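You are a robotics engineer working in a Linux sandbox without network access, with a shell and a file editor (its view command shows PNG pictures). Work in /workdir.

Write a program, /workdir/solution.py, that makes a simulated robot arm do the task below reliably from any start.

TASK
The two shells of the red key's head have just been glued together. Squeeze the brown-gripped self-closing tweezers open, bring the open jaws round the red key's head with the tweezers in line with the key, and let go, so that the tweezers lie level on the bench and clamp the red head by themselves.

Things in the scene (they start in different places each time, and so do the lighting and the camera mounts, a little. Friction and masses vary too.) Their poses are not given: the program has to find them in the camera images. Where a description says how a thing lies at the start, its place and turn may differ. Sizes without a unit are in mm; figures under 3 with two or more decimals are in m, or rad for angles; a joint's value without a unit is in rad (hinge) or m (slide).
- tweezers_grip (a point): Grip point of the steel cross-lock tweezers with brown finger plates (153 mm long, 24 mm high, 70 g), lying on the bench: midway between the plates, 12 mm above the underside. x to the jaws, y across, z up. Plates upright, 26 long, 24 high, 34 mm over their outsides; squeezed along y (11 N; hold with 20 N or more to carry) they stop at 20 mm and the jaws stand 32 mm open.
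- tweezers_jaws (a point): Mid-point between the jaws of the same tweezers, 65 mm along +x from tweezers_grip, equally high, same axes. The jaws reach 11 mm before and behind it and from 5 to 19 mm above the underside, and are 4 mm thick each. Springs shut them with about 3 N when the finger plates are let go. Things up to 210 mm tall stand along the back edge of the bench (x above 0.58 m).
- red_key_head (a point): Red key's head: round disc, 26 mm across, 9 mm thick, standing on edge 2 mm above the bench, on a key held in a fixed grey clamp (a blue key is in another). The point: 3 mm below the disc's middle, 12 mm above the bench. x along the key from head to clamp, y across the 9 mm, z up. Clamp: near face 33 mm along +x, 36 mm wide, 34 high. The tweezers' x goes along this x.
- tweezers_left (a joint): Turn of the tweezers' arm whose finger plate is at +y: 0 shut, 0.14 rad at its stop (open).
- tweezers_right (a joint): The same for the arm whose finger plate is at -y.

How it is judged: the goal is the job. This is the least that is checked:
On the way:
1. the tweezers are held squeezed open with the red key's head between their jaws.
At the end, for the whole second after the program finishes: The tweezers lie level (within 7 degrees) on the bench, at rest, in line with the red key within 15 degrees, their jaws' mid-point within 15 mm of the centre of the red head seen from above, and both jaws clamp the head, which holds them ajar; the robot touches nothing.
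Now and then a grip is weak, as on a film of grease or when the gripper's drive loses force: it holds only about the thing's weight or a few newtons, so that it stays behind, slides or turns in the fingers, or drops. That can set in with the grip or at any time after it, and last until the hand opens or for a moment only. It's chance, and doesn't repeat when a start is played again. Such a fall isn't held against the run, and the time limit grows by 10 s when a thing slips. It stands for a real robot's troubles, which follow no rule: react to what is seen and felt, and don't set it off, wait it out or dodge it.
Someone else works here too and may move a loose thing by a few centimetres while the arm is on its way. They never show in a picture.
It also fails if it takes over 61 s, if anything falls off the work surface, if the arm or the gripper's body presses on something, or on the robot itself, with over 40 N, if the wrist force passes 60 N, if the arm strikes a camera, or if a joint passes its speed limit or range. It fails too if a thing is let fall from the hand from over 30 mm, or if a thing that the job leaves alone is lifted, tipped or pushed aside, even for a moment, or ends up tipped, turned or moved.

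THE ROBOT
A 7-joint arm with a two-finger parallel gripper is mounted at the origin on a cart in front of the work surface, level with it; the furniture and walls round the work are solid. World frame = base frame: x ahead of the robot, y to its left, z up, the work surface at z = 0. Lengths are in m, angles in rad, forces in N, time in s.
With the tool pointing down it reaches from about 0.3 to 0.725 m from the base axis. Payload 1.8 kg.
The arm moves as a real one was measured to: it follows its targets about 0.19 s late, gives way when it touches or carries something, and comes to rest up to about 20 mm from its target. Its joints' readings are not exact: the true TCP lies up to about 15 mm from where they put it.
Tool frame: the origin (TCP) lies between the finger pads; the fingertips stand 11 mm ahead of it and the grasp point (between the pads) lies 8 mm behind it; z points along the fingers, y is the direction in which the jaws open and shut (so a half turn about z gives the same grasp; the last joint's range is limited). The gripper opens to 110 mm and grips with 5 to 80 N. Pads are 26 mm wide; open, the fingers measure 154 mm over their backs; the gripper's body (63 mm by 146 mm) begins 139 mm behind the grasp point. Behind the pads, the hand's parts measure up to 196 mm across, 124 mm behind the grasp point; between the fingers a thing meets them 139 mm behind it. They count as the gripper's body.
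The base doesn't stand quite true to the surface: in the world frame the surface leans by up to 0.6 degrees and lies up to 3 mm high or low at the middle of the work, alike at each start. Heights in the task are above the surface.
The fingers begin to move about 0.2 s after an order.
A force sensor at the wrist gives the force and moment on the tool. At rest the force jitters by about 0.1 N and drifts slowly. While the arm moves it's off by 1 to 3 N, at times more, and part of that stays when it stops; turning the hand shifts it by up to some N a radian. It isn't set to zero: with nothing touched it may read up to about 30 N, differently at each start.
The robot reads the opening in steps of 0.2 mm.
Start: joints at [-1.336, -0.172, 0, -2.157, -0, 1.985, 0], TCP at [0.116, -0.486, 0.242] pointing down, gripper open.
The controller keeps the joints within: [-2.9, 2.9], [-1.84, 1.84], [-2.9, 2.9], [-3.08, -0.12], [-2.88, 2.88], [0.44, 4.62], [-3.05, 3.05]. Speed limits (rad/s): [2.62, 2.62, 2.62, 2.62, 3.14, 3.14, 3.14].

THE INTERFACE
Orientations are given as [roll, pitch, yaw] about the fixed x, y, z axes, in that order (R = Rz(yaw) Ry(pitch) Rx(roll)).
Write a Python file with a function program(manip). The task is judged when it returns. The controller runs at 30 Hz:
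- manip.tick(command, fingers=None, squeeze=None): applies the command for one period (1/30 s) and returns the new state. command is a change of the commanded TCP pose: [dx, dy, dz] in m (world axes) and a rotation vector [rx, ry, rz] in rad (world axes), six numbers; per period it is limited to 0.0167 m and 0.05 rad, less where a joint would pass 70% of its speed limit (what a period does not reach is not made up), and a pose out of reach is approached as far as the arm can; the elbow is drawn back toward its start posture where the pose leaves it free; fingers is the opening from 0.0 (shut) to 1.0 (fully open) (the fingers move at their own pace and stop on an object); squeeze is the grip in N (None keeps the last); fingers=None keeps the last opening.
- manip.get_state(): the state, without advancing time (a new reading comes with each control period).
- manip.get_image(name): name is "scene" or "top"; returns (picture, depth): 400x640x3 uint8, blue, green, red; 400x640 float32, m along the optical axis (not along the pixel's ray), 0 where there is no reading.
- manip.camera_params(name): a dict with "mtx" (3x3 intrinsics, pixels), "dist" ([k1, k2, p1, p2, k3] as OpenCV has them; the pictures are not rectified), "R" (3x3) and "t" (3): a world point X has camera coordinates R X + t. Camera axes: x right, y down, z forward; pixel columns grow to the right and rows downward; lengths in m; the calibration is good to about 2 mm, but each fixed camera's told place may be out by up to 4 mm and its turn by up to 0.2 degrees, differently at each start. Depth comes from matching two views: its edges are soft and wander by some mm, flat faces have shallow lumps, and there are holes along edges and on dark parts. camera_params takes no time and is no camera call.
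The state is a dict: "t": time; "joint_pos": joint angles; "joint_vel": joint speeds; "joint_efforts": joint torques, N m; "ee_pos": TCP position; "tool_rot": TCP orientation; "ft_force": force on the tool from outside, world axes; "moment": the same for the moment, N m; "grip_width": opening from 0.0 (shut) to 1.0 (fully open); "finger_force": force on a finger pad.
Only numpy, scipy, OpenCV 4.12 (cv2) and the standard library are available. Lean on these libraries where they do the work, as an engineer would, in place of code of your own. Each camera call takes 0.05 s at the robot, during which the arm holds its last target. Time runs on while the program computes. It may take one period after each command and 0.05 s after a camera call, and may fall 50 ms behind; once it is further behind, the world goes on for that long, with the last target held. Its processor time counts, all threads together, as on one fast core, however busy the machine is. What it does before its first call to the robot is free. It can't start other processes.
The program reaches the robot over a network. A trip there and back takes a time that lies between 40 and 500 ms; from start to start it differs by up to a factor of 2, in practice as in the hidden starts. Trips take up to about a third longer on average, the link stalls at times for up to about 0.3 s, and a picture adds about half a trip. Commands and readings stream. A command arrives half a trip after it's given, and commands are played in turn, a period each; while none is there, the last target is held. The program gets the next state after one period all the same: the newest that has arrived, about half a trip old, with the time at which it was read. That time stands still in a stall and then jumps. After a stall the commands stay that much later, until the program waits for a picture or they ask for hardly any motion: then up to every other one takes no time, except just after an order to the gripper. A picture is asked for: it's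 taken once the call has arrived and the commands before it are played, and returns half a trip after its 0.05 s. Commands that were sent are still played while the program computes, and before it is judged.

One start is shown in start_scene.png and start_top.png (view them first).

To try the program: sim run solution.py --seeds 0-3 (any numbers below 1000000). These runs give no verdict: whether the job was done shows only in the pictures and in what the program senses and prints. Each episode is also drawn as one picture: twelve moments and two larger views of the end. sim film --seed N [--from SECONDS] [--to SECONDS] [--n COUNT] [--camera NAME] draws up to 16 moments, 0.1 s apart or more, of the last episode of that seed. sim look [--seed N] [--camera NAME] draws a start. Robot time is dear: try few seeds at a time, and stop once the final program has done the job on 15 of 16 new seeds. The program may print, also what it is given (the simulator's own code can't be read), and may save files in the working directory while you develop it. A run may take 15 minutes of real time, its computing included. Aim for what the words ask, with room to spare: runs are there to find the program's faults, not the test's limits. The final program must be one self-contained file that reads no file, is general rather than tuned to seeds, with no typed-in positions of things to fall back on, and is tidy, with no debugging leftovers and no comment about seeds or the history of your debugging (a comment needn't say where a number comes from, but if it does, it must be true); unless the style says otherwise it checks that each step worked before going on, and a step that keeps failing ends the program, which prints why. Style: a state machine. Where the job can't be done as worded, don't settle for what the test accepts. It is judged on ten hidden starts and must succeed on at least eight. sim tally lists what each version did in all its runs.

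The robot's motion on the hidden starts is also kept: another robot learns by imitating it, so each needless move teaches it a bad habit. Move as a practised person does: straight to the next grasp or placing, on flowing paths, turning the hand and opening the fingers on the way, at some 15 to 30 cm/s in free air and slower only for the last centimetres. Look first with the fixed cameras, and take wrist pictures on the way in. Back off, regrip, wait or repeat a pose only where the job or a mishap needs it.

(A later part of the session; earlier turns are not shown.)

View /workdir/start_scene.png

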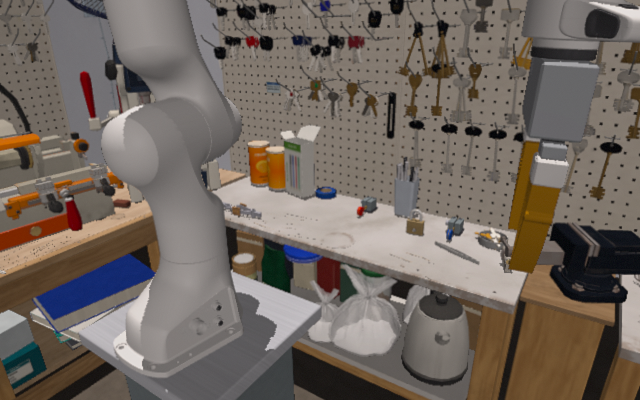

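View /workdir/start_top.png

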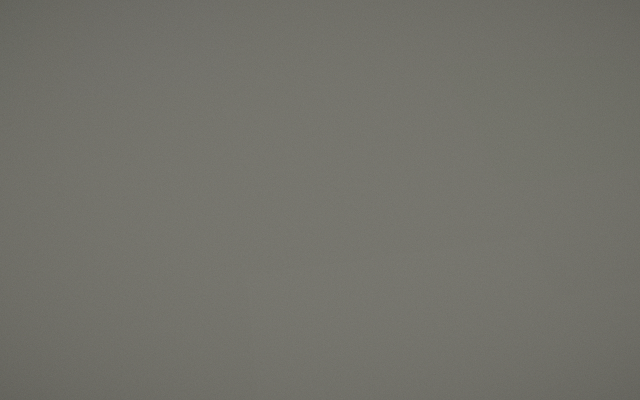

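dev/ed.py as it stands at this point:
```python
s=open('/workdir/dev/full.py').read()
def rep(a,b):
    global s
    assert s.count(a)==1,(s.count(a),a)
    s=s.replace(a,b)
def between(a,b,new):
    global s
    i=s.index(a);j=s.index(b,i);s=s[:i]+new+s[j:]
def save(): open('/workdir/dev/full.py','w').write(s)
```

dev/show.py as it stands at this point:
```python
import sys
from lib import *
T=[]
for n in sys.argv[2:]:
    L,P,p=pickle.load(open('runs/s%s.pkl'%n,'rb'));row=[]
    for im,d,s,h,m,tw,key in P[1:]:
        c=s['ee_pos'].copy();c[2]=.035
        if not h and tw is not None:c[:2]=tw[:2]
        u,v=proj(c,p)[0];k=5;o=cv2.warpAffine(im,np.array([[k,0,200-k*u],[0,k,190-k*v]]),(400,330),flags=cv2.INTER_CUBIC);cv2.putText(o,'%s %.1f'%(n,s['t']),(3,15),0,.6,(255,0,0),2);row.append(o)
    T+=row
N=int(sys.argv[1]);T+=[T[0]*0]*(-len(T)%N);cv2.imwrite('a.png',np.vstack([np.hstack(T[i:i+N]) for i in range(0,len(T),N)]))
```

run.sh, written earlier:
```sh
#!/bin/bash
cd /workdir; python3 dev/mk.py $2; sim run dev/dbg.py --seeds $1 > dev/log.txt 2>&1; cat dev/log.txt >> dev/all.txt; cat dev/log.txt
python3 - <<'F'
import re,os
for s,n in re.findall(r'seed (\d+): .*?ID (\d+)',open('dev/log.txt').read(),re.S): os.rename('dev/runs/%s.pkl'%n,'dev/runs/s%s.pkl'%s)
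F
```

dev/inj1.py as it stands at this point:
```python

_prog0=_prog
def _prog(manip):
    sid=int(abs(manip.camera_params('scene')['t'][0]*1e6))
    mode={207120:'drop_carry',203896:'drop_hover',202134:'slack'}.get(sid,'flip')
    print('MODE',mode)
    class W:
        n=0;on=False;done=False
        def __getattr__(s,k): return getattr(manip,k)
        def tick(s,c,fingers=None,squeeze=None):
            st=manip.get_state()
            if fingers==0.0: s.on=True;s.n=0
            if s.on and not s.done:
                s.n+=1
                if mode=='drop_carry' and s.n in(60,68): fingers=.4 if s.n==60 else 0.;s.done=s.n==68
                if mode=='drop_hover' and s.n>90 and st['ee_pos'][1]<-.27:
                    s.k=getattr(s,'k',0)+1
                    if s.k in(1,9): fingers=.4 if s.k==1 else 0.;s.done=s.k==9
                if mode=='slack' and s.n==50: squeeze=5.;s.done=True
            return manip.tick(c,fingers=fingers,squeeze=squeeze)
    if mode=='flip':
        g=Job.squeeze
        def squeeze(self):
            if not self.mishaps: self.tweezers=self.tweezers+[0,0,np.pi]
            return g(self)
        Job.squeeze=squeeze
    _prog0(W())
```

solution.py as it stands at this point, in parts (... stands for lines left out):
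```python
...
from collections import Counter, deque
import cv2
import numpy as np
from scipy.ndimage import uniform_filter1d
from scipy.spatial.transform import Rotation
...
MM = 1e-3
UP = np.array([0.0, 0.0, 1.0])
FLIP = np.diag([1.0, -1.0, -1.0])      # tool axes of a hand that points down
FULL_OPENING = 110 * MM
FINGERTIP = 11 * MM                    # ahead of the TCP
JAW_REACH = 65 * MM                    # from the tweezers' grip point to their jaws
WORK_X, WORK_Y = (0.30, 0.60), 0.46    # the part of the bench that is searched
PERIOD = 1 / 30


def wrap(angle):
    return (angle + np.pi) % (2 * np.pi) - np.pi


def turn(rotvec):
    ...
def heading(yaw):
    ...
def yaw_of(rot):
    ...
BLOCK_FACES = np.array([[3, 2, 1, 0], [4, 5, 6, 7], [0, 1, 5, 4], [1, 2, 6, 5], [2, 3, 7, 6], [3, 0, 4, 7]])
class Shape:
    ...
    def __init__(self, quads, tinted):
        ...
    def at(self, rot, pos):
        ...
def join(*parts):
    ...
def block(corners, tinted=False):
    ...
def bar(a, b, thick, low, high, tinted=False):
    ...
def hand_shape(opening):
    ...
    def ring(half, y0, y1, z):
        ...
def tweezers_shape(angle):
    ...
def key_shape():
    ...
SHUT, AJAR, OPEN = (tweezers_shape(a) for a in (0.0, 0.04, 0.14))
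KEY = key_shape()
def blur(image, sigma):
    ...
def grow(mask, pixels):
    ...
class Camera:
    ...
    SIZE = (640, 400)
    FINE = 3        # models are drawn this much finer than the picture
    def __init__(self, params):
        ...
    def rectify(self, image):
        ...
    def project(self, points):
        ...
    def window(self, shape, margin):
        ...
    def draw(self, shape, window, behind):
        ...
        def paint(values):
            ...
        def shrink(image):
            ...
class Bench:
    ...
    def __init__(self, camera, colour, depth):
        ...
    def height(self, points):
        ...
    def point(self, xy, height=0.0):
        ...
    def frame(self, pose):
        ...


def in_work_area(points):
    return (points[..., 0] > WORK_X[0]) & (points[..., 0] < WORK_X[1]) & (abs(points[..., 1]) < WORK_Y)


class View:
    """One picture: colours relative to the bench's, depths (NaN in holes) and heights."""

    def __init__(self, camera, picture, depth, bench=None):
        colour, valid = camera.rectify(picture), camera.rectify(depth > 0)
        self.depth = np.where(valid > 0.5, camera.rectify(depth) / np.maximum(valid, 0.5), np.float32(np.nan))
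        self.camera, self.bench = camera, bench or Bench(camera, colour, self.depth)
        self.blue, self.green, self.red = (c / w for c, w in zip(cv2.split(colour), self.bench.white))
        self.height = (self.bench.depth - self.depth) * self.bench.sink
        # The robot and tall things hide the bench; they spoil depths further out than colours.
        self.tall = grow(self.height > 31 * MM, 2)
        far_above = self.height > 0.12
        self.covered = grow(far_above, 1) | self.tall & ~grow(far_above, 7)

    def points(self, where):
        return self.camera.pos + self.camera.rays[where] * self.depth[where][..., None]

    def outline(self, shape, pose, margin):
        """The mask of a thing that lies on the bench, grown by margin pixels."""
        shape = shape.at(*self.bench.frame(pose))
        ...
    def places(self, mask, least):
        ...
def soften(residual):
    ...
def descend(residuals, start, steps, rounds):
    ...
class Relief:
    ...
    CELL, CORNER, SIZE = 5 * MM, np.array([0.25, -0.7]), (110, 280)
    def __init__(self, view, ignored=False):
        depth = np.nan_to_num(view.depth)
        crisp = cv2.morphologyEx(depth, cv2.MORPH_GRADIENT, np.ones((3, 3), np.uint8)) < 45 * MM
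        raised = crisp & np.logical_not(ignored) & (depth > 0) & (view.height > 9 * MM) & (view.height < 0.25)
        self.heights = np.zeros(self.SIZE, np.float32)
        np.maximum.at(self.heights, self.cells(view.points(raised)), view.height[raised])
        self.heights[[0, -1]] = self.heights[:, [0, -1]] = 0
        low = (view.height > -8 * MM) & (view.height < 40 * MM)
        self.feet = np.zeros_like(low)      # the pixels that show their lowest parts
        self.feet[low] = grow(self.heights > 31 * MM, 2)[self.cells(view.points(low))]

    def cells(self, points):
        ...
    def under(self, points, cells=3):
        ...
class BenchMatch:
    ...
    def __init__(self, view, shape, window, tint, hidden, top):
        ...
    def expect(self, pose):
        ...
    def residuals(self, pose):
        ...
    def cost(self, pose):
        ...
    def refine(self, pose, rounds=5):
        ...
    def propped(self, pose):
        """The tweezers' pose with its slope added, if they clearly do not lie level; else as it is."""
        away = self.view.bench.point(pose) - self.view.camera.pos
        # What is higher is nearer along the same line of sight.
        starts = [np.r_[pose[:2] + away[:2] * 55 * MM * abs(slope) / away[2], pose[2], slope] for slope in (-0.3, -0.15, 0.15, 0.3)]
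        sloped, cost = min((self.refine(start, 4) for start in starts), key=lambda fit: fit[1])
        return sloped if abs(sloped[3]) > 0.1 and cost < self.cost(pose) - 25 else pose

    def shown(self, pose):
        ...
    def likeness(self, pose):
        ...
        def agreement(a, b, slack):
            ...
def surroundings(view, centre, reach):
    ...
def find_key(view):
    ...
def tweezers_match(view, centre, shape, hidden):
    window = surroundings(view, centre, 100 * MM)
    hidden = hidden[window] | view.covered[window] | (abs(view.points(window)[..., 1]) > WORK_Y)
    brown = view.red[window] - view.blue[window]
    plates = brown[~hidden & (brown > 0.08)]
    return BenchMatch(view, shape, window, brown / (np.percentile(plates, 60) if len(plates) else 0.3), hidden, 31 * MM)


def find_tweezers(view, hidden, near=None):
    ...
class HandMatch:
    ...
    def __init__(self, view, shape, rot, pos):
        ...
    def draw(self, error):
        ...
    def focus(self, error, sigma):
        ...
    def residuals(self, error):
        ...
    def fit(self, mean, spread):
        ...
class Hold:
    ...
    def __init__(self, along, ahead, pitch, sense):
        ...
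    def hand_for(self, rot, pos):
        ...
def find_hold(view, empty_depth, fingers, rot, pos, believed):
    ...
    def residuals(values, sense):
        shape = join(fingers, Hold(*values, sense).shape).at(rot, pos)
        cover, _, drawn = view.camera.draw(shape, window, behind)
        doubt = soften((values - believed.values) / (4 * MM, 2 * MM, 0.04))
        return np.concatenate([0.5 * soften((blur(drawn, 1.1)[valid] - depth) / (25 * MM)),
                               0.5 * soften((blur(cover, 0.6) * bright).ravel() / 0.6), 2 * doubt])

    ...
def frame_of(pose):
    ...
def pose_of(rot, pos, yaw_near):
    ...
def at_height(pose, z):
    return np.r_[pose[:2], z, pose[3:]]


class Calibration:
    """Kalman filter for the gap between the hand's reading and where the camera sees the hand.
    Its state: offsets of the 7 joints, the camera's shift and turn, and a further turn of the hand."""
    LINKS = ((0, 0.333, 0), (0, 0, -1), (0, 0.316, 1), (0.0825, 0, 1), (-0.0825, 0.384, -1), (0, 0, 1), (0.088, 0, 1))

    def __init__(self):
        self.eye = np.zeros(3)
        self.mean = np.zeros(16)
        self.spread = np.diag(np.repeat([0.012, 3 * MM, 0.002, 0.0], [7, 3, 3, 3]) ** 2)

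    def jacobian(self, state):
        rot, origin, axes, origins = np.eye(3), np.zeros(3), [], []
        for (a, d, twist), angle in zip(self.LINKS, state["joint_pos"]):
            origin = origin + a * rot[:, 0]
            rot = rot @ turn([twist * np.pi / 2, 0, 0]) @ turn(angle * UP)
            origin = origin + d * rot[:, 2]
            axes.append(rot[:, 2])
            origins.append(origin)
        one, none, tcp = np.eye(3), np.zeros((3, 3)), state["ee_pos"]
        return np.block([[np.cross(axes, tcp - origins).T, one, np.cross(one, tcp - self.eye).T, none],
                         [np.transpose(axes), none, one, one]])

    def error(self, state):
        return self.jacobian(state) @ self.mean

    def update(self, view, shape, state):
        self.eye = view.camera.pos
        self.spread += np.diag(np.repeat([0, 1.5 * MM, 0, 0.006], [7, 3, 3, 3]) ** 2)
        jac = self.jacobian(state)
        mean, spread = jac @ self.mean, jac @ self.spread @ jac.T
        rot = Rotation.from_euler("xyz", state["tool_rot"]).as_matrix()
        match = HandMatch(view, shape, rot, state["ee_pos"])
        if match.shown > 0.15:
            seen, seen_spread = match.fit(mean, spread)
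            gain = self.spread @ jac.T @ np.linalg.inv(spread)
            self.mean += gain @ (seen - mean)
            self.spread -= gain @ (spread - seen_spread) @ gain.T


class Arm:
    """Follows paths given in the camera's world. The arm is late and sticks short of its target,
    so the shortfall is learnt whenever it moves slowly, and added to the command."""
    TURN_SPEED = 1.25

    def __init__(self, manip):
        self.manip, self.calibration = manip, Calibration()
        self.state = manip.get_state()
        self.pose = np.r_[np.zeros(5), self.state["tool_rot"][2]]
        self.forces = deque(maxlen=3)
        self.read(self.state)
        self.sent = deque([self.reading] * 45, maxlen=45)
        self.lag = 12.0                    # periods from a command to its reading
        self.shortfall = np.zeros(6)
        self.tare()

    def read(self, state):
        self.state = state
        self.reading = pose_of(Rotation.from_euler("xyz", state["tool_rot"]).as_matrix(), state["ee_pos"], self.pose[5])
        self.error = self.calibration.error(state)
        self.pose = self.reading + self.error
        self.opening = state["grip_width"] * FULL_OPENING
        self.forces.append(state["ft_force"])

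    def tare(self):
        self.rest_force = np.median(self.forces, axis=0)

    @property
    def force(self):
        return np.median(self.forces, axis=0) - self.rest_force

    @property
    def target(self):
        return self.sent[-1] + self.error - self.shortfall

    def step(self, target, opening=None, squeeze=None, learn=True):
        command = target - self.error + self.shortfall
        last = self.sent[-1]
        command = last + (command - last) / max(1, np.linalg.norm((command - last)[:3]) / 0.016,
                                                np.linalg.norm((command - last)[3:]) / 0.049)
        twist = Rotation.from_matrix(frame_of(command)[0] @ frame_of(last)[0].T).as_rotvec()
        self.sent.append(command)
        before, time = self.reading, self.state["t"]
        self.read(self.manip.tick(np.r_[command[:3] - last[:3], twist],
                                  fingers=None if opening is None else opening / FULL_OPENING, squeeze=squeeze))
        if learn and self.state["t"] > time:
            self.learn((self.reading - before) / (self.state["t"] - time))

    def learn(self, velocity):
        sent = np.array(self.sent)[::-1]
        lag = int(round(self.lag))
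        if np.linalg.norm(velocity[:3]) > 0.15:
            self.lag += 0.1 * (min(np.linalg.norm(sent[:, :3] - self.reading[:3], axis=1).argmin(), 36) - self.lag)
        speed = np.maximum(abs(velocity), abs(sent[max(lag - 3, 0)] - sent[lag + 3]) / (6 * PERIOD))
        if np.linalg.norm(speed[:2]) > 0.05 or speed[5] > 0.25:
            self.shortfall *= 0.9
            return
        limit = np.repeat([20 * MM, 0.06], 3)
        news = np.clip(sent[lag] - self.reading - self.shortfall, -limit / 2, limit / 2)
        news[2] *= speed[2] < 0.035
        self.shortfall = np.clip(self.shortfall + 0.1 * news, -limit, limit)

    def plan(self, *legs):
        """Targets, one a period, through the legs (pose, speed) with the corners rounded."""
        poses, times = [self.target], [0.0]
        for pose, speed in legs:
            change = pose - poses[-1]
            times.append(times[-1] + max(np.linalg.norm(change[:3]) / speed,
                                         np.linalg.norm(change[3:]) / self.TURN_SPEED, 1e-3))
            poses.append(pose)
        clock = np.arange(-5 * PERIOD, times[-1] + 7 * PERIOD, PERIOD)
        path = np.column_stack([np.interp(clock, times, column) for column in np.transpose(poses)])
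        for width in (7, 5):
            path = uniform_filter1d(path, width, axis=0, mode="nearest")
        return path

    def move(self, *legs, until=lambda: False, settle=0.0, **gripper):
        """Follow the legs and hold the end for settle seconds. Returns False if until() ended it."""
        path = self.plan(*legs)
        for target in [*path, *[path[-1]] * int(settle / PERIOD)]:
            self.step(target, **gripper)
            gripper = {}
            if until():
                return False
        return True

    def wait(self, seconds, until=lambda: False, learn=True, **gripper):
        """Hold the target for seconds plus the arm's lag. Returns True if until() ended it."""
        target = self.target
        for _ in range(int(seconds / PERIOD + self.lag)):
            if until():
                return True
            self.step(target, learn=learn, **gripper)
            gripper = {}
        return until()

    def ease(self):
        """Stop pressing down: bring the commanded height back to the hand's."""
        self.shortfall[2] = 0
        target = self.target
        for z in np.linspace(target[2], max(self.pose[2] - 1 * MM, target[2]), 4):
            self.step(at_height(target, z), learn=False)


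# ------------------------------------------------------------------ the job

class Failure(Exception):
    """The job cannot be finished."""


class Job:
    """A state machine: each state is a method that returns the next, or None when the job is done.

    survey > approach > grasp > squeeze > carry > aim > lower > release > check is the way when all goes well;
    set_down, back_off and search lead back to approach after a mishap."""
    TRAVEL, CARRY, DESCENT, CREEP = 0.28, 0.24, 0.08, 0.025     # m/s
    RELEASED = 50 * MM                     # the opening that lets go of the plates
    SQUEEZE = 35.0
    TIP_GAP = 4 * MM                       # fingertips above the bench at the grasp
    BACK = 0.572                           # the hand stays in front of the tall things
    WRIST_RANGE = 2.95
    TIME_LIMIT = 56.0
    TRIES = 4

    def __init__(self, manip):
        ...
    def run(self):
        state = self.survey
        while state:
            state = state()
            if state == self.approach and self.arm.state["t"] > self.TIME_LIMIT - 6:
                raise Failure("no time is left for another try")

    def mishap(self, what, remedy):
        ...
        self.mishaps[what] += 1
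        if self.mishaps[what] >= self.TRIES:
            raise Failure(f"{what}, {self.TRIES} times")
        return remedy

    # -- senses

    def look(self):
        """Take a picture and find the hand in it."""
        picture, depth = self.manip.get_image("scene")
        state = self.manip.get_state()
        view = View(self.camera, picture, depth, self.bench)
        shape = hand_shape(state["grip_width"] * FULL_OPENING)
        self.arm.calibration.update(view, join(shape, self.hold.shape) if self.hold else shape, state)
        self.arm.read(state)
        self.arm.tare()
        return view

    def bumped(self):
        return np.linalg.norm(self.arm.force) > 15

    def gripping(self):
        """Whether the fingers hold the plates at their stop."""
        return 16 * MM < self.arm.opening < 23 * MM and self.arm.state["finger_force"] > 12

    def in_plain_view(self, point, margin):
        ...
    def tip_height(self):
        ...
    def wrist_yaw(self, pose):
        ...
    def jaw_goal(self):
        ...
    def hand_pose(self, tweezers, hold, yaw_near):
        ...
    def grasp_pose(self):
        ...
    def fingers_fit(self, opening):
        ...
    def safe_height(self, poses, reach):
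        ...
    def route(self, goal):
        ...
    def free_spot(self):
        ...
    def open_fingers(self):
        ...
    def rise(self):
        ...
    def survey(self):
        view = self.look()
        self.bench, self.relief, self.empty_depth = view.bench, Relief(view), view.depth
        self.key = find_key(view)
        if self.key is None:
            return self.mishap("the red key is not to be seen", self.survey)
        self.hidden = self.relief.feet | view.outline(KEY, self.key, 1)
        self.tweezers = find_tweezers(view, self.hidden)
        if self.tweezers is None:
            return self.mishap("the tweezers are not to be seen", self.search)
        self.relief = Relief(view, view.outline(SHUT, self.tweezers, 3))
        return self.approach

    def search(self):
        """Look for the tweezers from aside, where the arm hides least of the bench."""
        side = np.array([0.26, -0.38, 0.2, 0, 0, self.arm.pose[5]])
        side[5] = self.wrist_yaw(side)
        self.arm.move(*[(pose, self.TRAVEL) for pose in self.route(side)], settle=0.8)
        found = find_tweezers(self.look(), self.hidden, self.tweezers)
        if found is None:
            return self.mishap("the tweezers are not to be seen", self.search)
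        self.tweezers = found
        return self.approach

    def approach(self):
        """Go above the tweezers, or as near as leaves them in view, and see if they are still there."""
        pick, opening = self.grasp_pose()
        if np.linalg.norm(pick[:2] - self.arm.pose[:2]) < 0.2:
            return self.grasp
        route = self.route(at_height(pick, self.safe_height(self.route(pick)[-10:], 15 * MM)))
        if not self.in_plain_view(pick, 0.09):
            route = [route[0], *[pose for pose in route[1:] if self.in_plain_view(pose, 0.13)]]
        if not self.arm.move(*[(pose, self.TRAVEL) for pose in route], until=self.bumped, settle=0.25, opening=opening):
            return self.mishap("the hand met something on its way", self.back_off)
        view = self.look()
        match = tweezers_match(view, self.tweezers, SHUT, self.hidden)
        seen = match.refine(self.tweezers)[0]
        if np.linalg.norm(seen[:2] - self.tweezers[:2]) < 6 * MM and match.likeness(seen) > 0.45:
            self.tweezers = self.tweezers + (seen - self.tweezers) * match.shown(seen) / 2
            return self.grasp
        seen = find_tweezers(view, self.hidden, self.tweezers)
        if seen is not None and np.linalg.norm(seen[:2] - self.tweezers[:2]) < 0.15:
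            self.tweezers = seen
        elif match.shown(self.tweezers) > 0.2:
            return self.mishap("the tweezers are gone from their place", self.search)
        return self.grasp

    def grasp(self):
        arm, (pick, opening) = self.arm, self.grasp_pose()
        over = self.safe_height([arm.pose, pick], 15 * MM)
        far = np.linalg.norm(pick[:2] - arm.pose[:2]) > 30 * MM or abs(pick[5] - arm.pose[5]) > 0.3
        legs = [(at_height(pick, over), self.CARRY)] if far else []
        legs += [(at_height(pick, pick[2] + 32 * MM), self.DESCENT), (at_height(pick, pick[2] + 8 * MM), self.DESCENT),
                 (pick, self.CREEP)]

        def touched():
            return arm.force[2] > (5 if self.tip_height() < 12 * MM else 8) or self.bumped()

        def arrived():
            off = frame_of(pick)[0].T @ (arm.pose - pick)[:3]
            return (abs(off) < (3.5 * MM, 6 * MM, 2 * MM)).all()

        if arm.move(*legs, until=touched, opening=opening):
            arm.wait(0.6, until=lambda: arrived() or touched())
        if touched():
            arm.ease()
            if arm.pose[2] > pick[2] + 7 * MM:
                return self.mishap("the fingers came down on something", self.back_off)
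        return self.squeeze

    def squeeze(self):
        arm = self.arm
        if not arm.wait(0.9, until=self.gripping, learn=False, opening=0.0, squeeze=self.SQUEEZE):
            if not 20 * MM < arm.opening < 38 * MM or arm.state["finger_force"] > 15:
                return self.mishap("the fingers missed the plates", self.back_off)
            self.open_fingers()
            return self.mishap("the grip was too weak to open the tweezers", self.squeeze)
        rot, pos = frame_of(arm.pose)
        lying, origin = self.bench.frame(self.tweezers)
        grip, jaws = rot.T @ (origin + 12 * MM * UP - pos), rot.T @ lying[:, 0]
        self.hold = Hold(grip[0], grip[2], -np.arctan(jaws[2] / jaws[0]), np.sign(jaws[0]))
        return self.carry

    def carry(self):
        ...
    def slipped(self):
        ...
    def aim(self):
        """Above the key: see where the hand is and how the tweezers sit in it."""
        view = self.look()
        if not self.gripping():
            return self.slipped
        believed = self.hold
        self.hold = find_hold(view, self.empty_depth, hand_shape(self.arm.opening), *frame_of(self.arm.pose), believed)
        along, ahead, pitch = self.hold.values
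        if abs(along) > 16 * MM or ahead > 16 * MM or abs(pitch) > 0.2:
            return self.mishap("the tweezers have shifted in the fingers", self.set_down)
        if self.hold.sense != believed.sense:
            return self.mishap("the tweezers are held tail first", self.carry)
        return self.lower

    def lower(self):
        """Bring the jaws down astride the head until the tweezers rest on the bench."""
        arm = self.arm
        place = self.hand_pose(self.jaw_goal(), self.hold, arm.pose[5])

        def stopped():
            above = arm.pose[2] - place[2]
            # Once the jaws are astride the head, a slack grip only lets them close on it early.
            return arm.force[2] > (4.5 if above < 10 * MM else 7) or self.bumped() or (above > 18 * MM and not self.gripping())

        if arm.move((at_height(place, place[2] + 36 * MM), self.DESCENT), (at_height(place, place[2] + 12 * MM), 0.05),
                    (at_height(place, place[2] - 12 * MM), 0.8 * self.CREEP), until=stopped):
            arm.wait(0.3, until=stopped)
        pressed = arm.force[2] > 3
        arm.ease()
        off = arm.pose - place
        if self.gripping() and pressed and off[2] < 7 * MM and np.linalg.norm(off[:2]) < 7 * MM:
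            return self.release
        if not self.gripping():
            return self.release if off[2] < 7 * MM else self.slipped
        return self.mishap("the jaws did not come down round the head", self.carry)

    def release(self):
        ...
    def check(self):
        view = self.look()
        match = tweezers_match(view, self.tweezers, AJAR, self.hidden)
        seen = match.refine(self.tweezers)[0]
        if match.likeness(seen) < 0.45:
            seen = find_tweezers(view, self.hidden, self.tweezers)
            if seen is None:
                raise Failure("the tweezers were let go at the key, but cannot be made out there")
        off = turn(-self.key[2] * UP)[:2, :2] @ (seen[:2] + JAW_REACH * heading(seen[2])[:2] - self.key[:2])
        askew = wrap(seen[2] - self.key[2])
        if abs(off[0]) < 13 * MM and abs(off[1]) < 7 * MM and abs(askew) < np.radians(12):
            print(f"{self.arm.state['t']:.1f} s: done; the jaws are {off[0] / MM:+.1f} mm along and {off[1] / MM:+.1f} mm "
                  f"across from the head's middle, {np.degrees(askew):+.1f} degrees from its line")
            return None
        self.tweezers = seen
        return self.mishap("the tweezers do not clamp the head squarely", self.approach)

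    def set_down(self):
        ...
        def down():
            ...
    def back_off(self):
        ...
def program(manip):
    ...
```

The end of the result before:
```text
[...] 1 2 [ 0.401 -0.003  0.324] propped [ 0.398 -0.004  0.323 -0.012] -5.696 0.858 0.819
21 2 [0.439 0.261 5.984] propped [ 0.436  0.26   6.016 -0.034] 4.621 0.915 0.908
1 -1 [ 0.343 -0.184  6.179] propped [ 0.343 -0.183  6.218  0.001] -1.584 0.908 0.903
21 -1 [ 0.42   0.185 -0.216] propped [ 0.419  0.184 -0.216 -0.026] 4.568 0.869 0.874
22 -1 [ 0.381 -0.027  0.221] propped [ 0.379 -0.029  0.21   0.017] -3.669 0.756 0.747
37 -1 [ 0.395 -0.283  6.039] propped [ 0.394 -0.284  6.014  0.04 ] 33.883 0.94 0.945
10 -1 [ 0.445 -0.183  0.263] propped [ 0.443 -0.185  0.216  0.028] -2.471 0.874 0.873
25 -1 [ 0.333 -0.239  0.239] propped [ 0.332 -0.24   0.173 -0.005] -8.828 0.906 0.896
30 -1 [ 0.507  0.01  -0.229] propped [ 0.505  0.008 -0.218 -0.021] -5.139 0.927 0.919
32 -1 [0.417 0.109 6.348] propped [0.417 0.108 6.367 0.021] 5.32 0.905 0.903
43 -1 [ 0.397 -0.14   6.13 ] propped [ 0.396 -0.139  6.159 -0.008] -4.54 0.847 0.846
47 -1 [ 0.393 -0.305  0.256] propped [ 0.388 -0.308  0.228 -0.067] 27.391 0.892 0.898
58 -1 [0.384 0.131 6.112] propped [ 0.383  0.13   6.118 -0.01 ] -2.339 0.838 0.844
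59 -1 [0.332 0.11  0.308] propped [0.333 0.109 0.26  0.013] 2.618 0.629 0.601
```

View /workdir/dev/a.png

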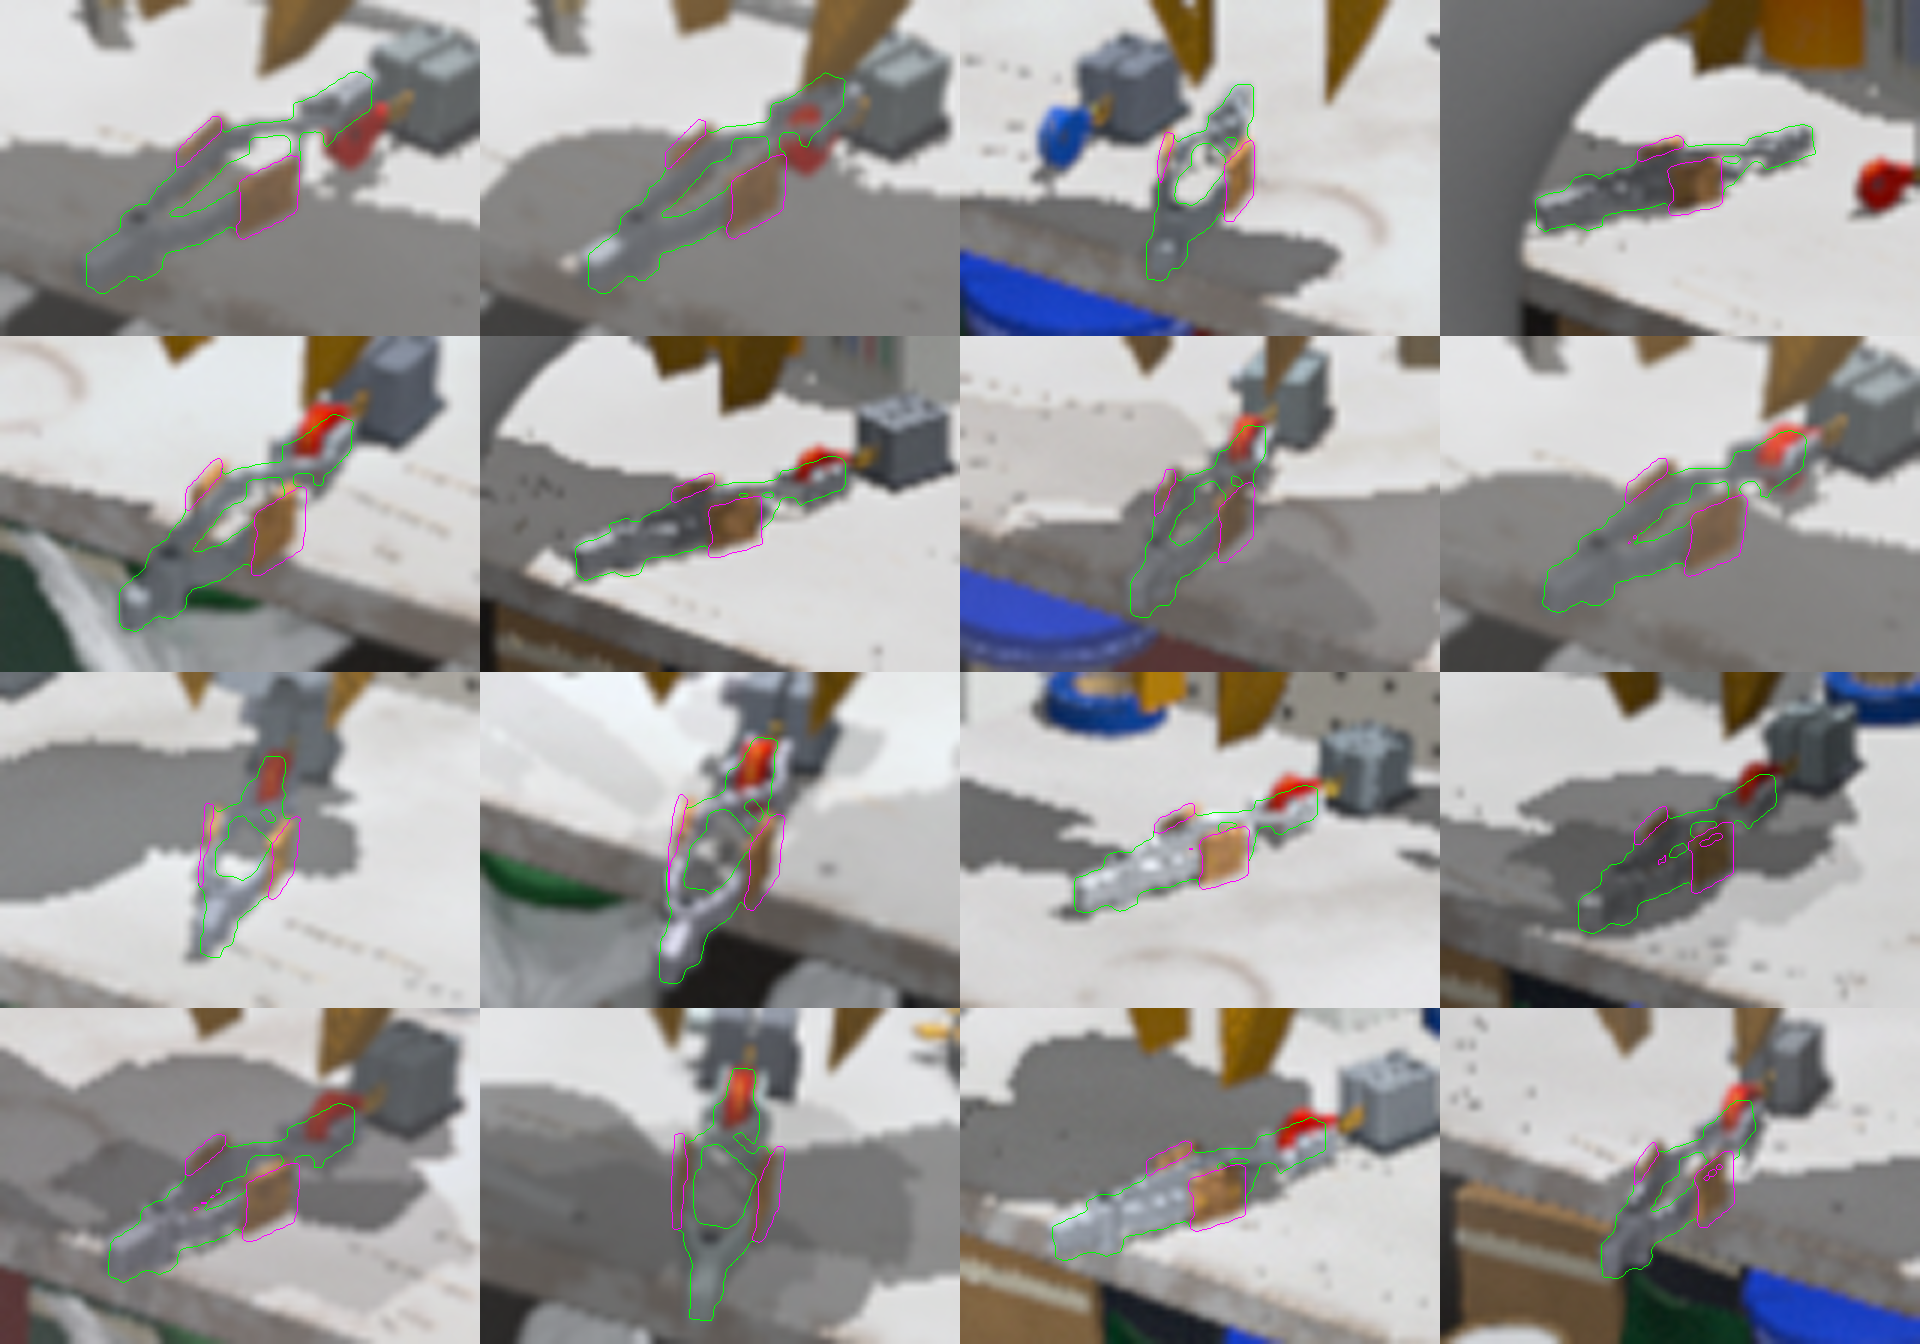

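```bash
cd /workdir/dev; python3 - <<'E'
from ed import *
rep("abs(sloped[3]) > 0.1 and cost < self.cost(pose) - 25","abs(sloped[3]) > 0.09 and cost < self.cost(pose) - 45")
rep('''    """One picture: colours relative to the bench's, depths (NaN in holes) and heights."""

    def __init__(self, camera, picture, depth, bench=None):''','''    """One picture: colours relative to the bench's, depths (NaN in holes) and heights.
    Whatever is higher than top is taken not to be the tweezers."""

    def __init__(self, camera, picture, depth, bench, top):''')
between("        self.tall = grow(","    def points(","""        far_above = self.height > 0.12
        self.top, self.covered = top, grow(far_above, 1) | grow(self.height > top, 2) & ~grow(far_above, 7)

""")
rep("& ~grow(view.height > 31 * MM, 1)","") if "& ~grow(view.height > 31 * MM, 1)" in s else None
rep("else 0.3), hidden, 31 * MM)","else 0.3), hidden, view.top)")
rep("low = (view.height > -8 * MM) & (view.height < 40 * MM)","low = (view.height > -8 * MM) & (view.height < PROPPED_TOP + 10 * MM)")
rep("PERIOD = 1 / 30\n","LYING_TOP, PROPPED_TOP = 31 * MM, 55 * MM     # heights that the tweezers stay under\nPERIOD = 1 / 30\n")
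rep("    def look(self):","    def look(self, top=LYING_TOP):");rep("View(self.camera, picture, depth, self.bench)","View(self.camera, picture, depth, self.bench, top)")
rep('''    def bumped(self):
        return np.linalg.norm(self.arm.force) > 15
''','''    def find_again(self, view):
        """The tweezers after a mishap, level or not, if enough of them shows to grasp them by."""
        pose = find_tweezers(view, self.hidden, self.tweezers)
        return None if pose is None else tweezers_match(view, pose, SHUT, self.hidden).propped(pose)

    def bumped(self):
        force = self.arm.force
        return np.linalg.norm(force[:2]) > 15 or not -15 < force[2] < 28
''')
rep("level or not, if enough of them shows to grasp them by.","level or not.")
rep("found = find_tweezers(self.look(), self.hidden, self.tweezers)","found = self.find_again(self.look(PROPPED_TOP))")
rep("""        view = self.look()
        found = find_tweezers(view, self.hidden, self.tweezers)
""","""        view = self.look(PROPPED_TOP)
        found = self.find_again(view)
""")
rep("""            seen = find_tweezers(view, self.hidden, self.tweezers)
            if seen is None:
                raise Failure("the tweezers were let go at the key, but cannot be made out there")
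""","""            seen = self.find_again(view)
            if seen is None:
                raise Failure("the tweezers were let go at the key, but cannot be made out there")
        else:
            seen = match.propped(seen)
""")
rep("if abs(off[0]) < 13 * MM and","level = len(seen) == 3\n        if level and abs(off[0]) < 13 * MM and")
rep('''        view = self.look()
        match = tweezers_match(view, self.tweezers, SHUT, self.hidden)''','''        view = self.look(LYING_TOP if len(self.tweezers) == 3 else PROPPED_TOP)
        match = tweezers_match(view, self.tweezers, SHUT, self.hidden)''')
rep("origin + 12 * MM * UP - pos","origin + 12 * MM * lying[:, 2] - pos")
rep("(4 * MM, 2 * MM, 0.04))","(4 * MM, 2 * MM, 0.02))")
rep("if abs(along) > 16 * MM or ahead > 16 * MM or abs(pitch) > 0.2:","tip_gap = ahead + 12 * MM - FINGERTIP - 13 * MM * abs(pitch)\n        if abs(along) > 16 * MM or not -2.5 * MM < tip_gap < 18 * MM or abs(pitch) > 0.2:")
rep("""        return self.mishap("the jaws did not come down round the head", self.carry)
""","""        what = "the jaws did not come down round the head"
        return self.mishap(what, self.set_down if self.mishaps[what] else self.carry)
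""")
rep("""        arm.ease()
        return self.back_off
""","""        arm.ease()
        self.tweezers[:2] = arm.pose[:2]
        return self.back_off
""")
rep("    TIME_LIMIT = 56.0\n    TRIES = 4\n","    LAST_TRY = 58.0                        # no new grasp is begun after this time\n    TRIES = 4\n")
rep('> self.TIME_LIMIT - 6','> self.LAST_TRY')
save()
E
cat > inj2.py <<'E'

_prog0=_prog
def _prog(manip):
    sid=int(abs(manip.camera_params('scene')['t'][0]*1e6))
    mode={207120:'drop_clamp',203896:'drop_hover',202134:'stay'}.get(sid,'weak_close')
    print('MODE',mode)
    class W:
        n=0;on=False;done=False
        def __getattr__(s,k): return getattr(manip,k)
        def tick(s,c,fingers=None,squeeze=None):
            st=manip.get_state()
            if fingers==0.0 and not s.on:
                s.on=True
                if mode=='weak_close': squeeze=5.;s.done=True
            if s.on and not s.done:
                s.n+=1
                if mode=='drop_clamp' and s.n in(51,57): fingers=.4 if s.n==51 else 0.;s.done=s.n==57
                if mode=='stay' and s.n in(20,34): fingers=.4 if s.n==20 else 0.;s.done=s.n==34
                if mode=='drop_hover' and s.n>90 and st['ee_pos'][1]<-.27:
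                    s.k=getattr(s,'k',0)+1
                    if s.k in(1,6): fingers=.4 if s.k==1 else 0.;s.done=s.k==6
            return manip.tick(c,fingers=fingers,squeeze=squeeze)
    _prog0(W())
E
./run.sh 1,21,37,44 dev/inj2.py | grep -v -e '  hand ' -e drawn -e printed -e 'ID '; python3 show.py 6 1 21 37 44
```

View /workdir/dev/a.png

```text
seed 1: ran (21.28 s, 1.57 s of it while the program computed)
  peaks (forces smoothed over 0.04 s; joint_speed as a share of its limit): {'wrist_N': 3.64, 'joint_speed': 0.38}
    MODE drop_clamp
    state survey 0.0 [ 0.116 -0.486  0.241  0.002  0.001 -1.336] 110.026 12.0
    cands [(0.28, array([ 0.513, -0.331,  2.946])), (0.74, array([0.461, 0.238, 4.229]))]
    found [ 0.406 -0.186 -0.09 ] [0.462 0.238 7.36 ] 0.342
    state approach 0.233 [ 0.122 -0.477  0.233  0.036 -0.014 -1.363] 110.026 12.0
    relook [0.462 0.238 7.36 ] [0. 0. 0.] 0.88
    state grasp 4.533 [ 0.452  0.236  0.076 -0.018  0.017 -2.063] 67.967 12.682
    closing [ 1.402  0.051  1.858 -4.221  0.825  1.573] [ 0.073 -1.44  -0.186]
    state squeeze 6.392 [ 0.464  0.238  0.016 -0.015 -0.006 -2.063] 67.967 12.682
    held [ 0.     0.002 -0.008] -1.0
    state carry 6.95 [ 0.465  0.237  0.014 -0.024 -0.014 -2.062] 18.674 12.682
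    state slipped 8.492 [ 0.434  0.115  0.068 -0.016  0.006 -2.386] 25.572 12.11
    8.9 s: the tweezers slipped out of the fingers
    state back_off 8.883 [ 0.408  0.031  0.072 -0.007  0.013 -2.618] 1.009 11.597
    cands [(0.26, array([0.401, 0.09 , 3.223])), (0.19, array([0.382, 0.084, 6.254])), (0.29, array([ 0.512, -0.335,  3.024]))]
    back None
    state search 10.692 [ 0.409  0.028  0.083 -0.001 -0.013 -2.642] 49.966 11.597
    cands [(0.24, array([0.402, 0.09 , 3.269])), (0.19, array([0.386, 0.091, 0.236])), (0.29, array([ 0.514, -0.332,  2.922]))]
    14.1 s: the tweezers are not to be seen
    state search 14.092 [ 0.259 -0.379  0.198 -0.017  0.007 -2.654] 49.966 12.001
    cands [(0.22, array([0.401, 0.087, 3.24 ])), (0.17, array([0.383, 0.09 , 0.258])), (0.29, array([ 0.513, -0.333,  3.085]))]
    16.0 s: the tweezers are not to be seen
    state search 15.983 [ 0.259 -0.381  0.201  0.003  0.001 -2.661] 49.966 12.001
    cands [(0.22, array([0.402, 0.087, 3.274])), (0.16, array([0.389, 0.094, 0.294])), (0.29, array([ 0.514, -0.332,  2.92 ]))]
    17.8 s: the tweezers are not to be seen
    state search 17.817 [ 0.26  -0.38   0.201  0.003  0.003 -2.661] 49.966 12.001
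    cands [(0.25, array([0.403, 0.091, 3.275])), (0.18, array([0.389, 0.093, 0.242])), (0.3, array([ 0.514, -0.332,  2.918]))]
    19.7 s: the tweezers are not to be seen
    gave up: the tweezers are not to be seen, 4 times
seed 21: ran (24.16 s, 0.53 s of it while the program computed)
  peaks (forces smoothed over 0.04 s; joint_speed as a share of its limit): {'wrist_N': 29.04, 'joint_speed': 0.22}
    MODE stay
    state survey 0.0 [ 0.116 -0.486  0.241  0.002  0.001 -1.336] 110.026 12.0
    cands [(0.9, array([0.457, 0.402, 5.874]))]
    found [ 0.484  0.171 -0.306] [0.456 0.401 5.871] 0.341
    state approach 0.275 [ 0.12  -0.476  0.24   0.037 -0.011 -1.36 ] 110.026 12.0
    relook [0.454 0.401 5.842] [-0.003  0.001 -0.03 ] 0.696
    state grasp 4.308 [ 0.451  0.194  0.11   0.001  0.005 -0.626] 67.967 14.07
    closing [ -0.514  -6.297   0.312 -16.942  -0.441   0.603] [-1.463 -2.517  2.388]
    state squeeze 6.792 [ 0.456  0.395  0.02  -0.027 -0.01  -0.414] 67.967 13.81
    held [-0.004  0.003 -0.014] 1.0
    state carry 7.533 [ 0.459  0.4    0.02  -0.022 -0.02  -0.423] 18.338 13.81
    state slipped 7.967 [ 0.46   0.401  0.02  -0.022 -0.019 -0.423] 20.02 13.81
    8.4 s: the grip went slack
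    state set_down 8.392 [ 0.463  0.407  0.03  -0.    -0.02  -0.418] 44.078 13.81
    state back_off 11.067 [ 0.469  0.284  0.035 -0.021 -0.007 -0.419] 17.496 14.908
    cands [(0.89, array([0.464, 0.29 , 6.008]))]
    propped [ 0.463  0.289  6.015 -0.018] -2.786 0.893 0.895
    back [0.464 0.29  6.008]
    state approach 13.433 [ 0.478  0.295  0.088  0.002 -0.029 -0.417] 49.966 14.908
    state grasp 13.433 [ 0.478  0.295  0.088  0.002 -0.029 -0.417] 49.966 14.908
    closing [-2.567 -0.786  1.969 -1.911 10.82  -7.392] [-0.055  0.081 -0.175]
    state squeeze 15.325 [ 0.462  0.289  0.023 -0.012  0.002 -0.283] 67.967 14.908
    held [0.001 0.005 0.005] 1.0
    state carry 15.967 [ 0.463  0.291  0.023 -0.009 -0.004 -0.278] 18.169 14.908
    state aim 17.433 [ 0.434  0.201  0.072 -0.015 -0.006 -0.306] 18.169 14.719
    hold 1.0 [-0.002  0.007 -0.003] 88.359
    hold -1.0 [0.001 0.006 0.015] 219.654
    state lower 17.842 [ 0.427  0.19   0.077  0.    -0.006 -0.311] 18.169 14.719
    touch [-0.171 -0.362 -0.475 -0.43   0.15   1.803] [-0.54   1.271  7.741]
    state release 20.317 [ 0.424  0.19   0.025 -0.012 -0.013 -0.305] 18.169 14.719
    state check 22.217 [ 0.431  0.194  0.061 -0.005 -0.028 -0.306] 49.966 14.963
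    check [ 0.42   0.185 -0.203] 0.891
    propped [ 0.418  0.184 -0.199 -0.026] 0.729 0.891 0.888
    22.6 s: done; the jaws are -0.6 mm along and +0.9 mm across from the head's middle, +6.0 degrees from its line
seed 37: ran (21.27 s, 0.74 s of it while the program computed)
  peaks (forces smoothed over 0.04 s; joint_speed as a share of its limit): {'wrist_N': 7.9, 'joint_speed': 0.39}
    MODE drop_hover
    state survey 0.0 [ 0.116 -0.486  0.241  0.002  0.001 -1.336] 110.026 12.0
    cands [(0.88, array([0.523, 0.198, 5.106]))]
    found [ 0.46  -0.301 -0.299] [0.523 0.198 5.106] 0.343
    state approach 0.183 [ 0.121 -0.475  0.233  0.028 -0.004 -1.366] 110.026 12.0
    relook [0.523 0.198 5.106] [0. 0. 0.] 0.92
    state grasp 4.242 [ 0.514  0.192  0.054  0.051 -0.183 -1.182] 56.022 11.437
    closing [-2.674 -0.926  0.883  0.635  7.04   1.984] [-1.003 -1.243 -0.508]
    state squeeze 5.475 [ 0.52   0.198  0.021  0.067 -0.199 -1.176] 56.022 11.437
    held [-0.001  0.013 -0.005] 1.0
    state carry 5.967 [ 0.524  0.198  0.021  0.063 -0.211 -1.171] 19.179 11.437
    state aim 9.108 [ 0.393 -0.279  0.081 -0.019 -0.01  -0.323] 19.011 10.748
    state slipped 9.367 [ 0.396 -0.281  0.082 -0.01  -0.016 -0.321] 25.908 10.748
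    9.8 s: the grip went slack
    state set_down 9.775 [ 0.397 -0.281  0.083 -0.011 -0.018 -0.318] 44.078 10.748
    state back_off 10.067 [ 0.399 -0.282  0.084 -0.014 -0.022 -0.313] 0.673 10.748
    cands [(0.74, array([ 0.402, -0.275,  6.057]))]
    propped [ 0.392 -0.28   5.963  0.18 ] 421.703 0.739 0.903
    back [ 0.392 -0.28   5.963  0.18 ]
    state approach 11.7 [ 0.401 -0.279  0.083 -0.016 -0.02  -0.304] 49.966 10.748
    state grasp 11.7 [ 0.401 -0.279  0.083 -0.016 -0.02  -0.304] 49.966 10.748
    closing [-1.479  2.23   1.581  4.612  2.34   0.017] [0.241 0.021 0.007]
    state squeeze 13.65 [ 0.388 -0.277  0.029 -0.069 -0.175 -0.318] 67.967 10.748
    held [0.001 0.004 0.001] 1.0
    state carry 14.183 [ 0.388 -0.278  0.029 -0.071 -0.177 -0.318] 18.338 10.748
    state aim 15.275 [ 0.402 -0.278  0.079 -0.029 -0.057 -0.289] 18.338 10.748
    hold 1.0 [ 0.     0.004 -0.009] 144.518
    hold -1.0 [-0.028 -0.001 -0.184] 380.785
    state lower 15.55 [ 0.401 -0.28   0.079 -0.024 -0.042 -0.294] 18.338 10.748
    touch [ 0.927 -1.396  5.224  0.455  4.809 -0.54 ] [-2.193  2.019  5.364]
    state release 17.667 [ 0.399 -0.284  0.024 -0.019 -0.01  -0.3  ] 18.338 10.748
    state check 19.467 [ 0.406 -0.287  0.072 -0.032 -0.032 -0.3  ] 49.966 10.748
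    check [ 0.398 -0.285 -0.261] 0.907
    propped [ 0.396 -0.286 -0.283  0.021] 0.215 0.907 0.904
    19.8 s: done; the jaws are +0.7 mm along and -0.0 mm across from the head's middle, +2.1 degrees from its line
seed 44: ran (17.77 s, 0.5 s of it while the program computed)
  peaks (forces smoothed over 0.04 s; joint_speed as a share of its limit): {'wrist_N': 8.48, 'joint_speed': 0.49}
    MODE weak_close
    state survey 0.0 [ 0.116 -0.486  0.241  0.002  0.001 -1.336] 110.026 12.0
    cands [(0.91, array([0.435, 0.185, 4.597]))]
    found [ 0.454 -0.199 -0.11 ] [0.435 0.185 4.597] 0.341
    state approach 0.233 [ 0.121 -0.477  0.237  0.035 -0.014 -1.362] 110.026 12.0
    relook [0.435 0.185 4.597] [0. 0. 0.] 0.879
    state grasp 4.367 [ 0.424  0.181  0.085 -0.014  0.014 -1.682] 67.967 12.258
    closing [ 0.435  1.056  1.729  1.649  8.157 -1.031] [ 1.174 -1.155  0.102]
    state squeeze 6.017 [ 0.435  0.187  0.021 -0.009  0.003 -1.687] 67.967 12.258
    8.1 s: the grip was too weak to open the tweezers
    state squeeze 8.117 [ 0.438  0.185  0.019 -0.026 -0.01  -1.686] 46.769 12.258
    held [-0.001  0.002 -0.016] 1.0
    state carry 8.65 [ 0.438  0.184  0.018 -0.028 -0.01  -1.691] 18.338 12.258
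    state aim 11.317 [ 0.388 -0.186  0.085 -0.001 -0.031 -0.155] 18.338 11.486
    hold 1.0 [-0.006  0.004  0.005] 174.861
    hold -1.0 [-0.028  0.001 -0.226] 340.19
    state lower 11.625 [ 0.388 -0.188  0.085 -0.002 -0.033 -0.122] 18.338 11.486
    touch [ 2.045 -1.673 -1.813 -1.171  2.133  0.127] [-0.596  0.974  9.373]
    state release 14.067 [ 0.397 -0.194  0.022 -0.01   0.002 -0.11 ] 18.338 11.486
    state check 15.942 [ 0.405 -0.193  0.075 -0.005 -0.019 -0.109] 49.966 12.172
    check [ 0.391 -0.194 -0.113] 0.878
    propped [ 0.39  -0.194 -0.103 -0.037] 40.793 0.878 0.896
    16.2 s: done; the jaws are +2.5 mm along and -2.0 mm across from the head's middle, -0.2 degrees from its line
4 run
```

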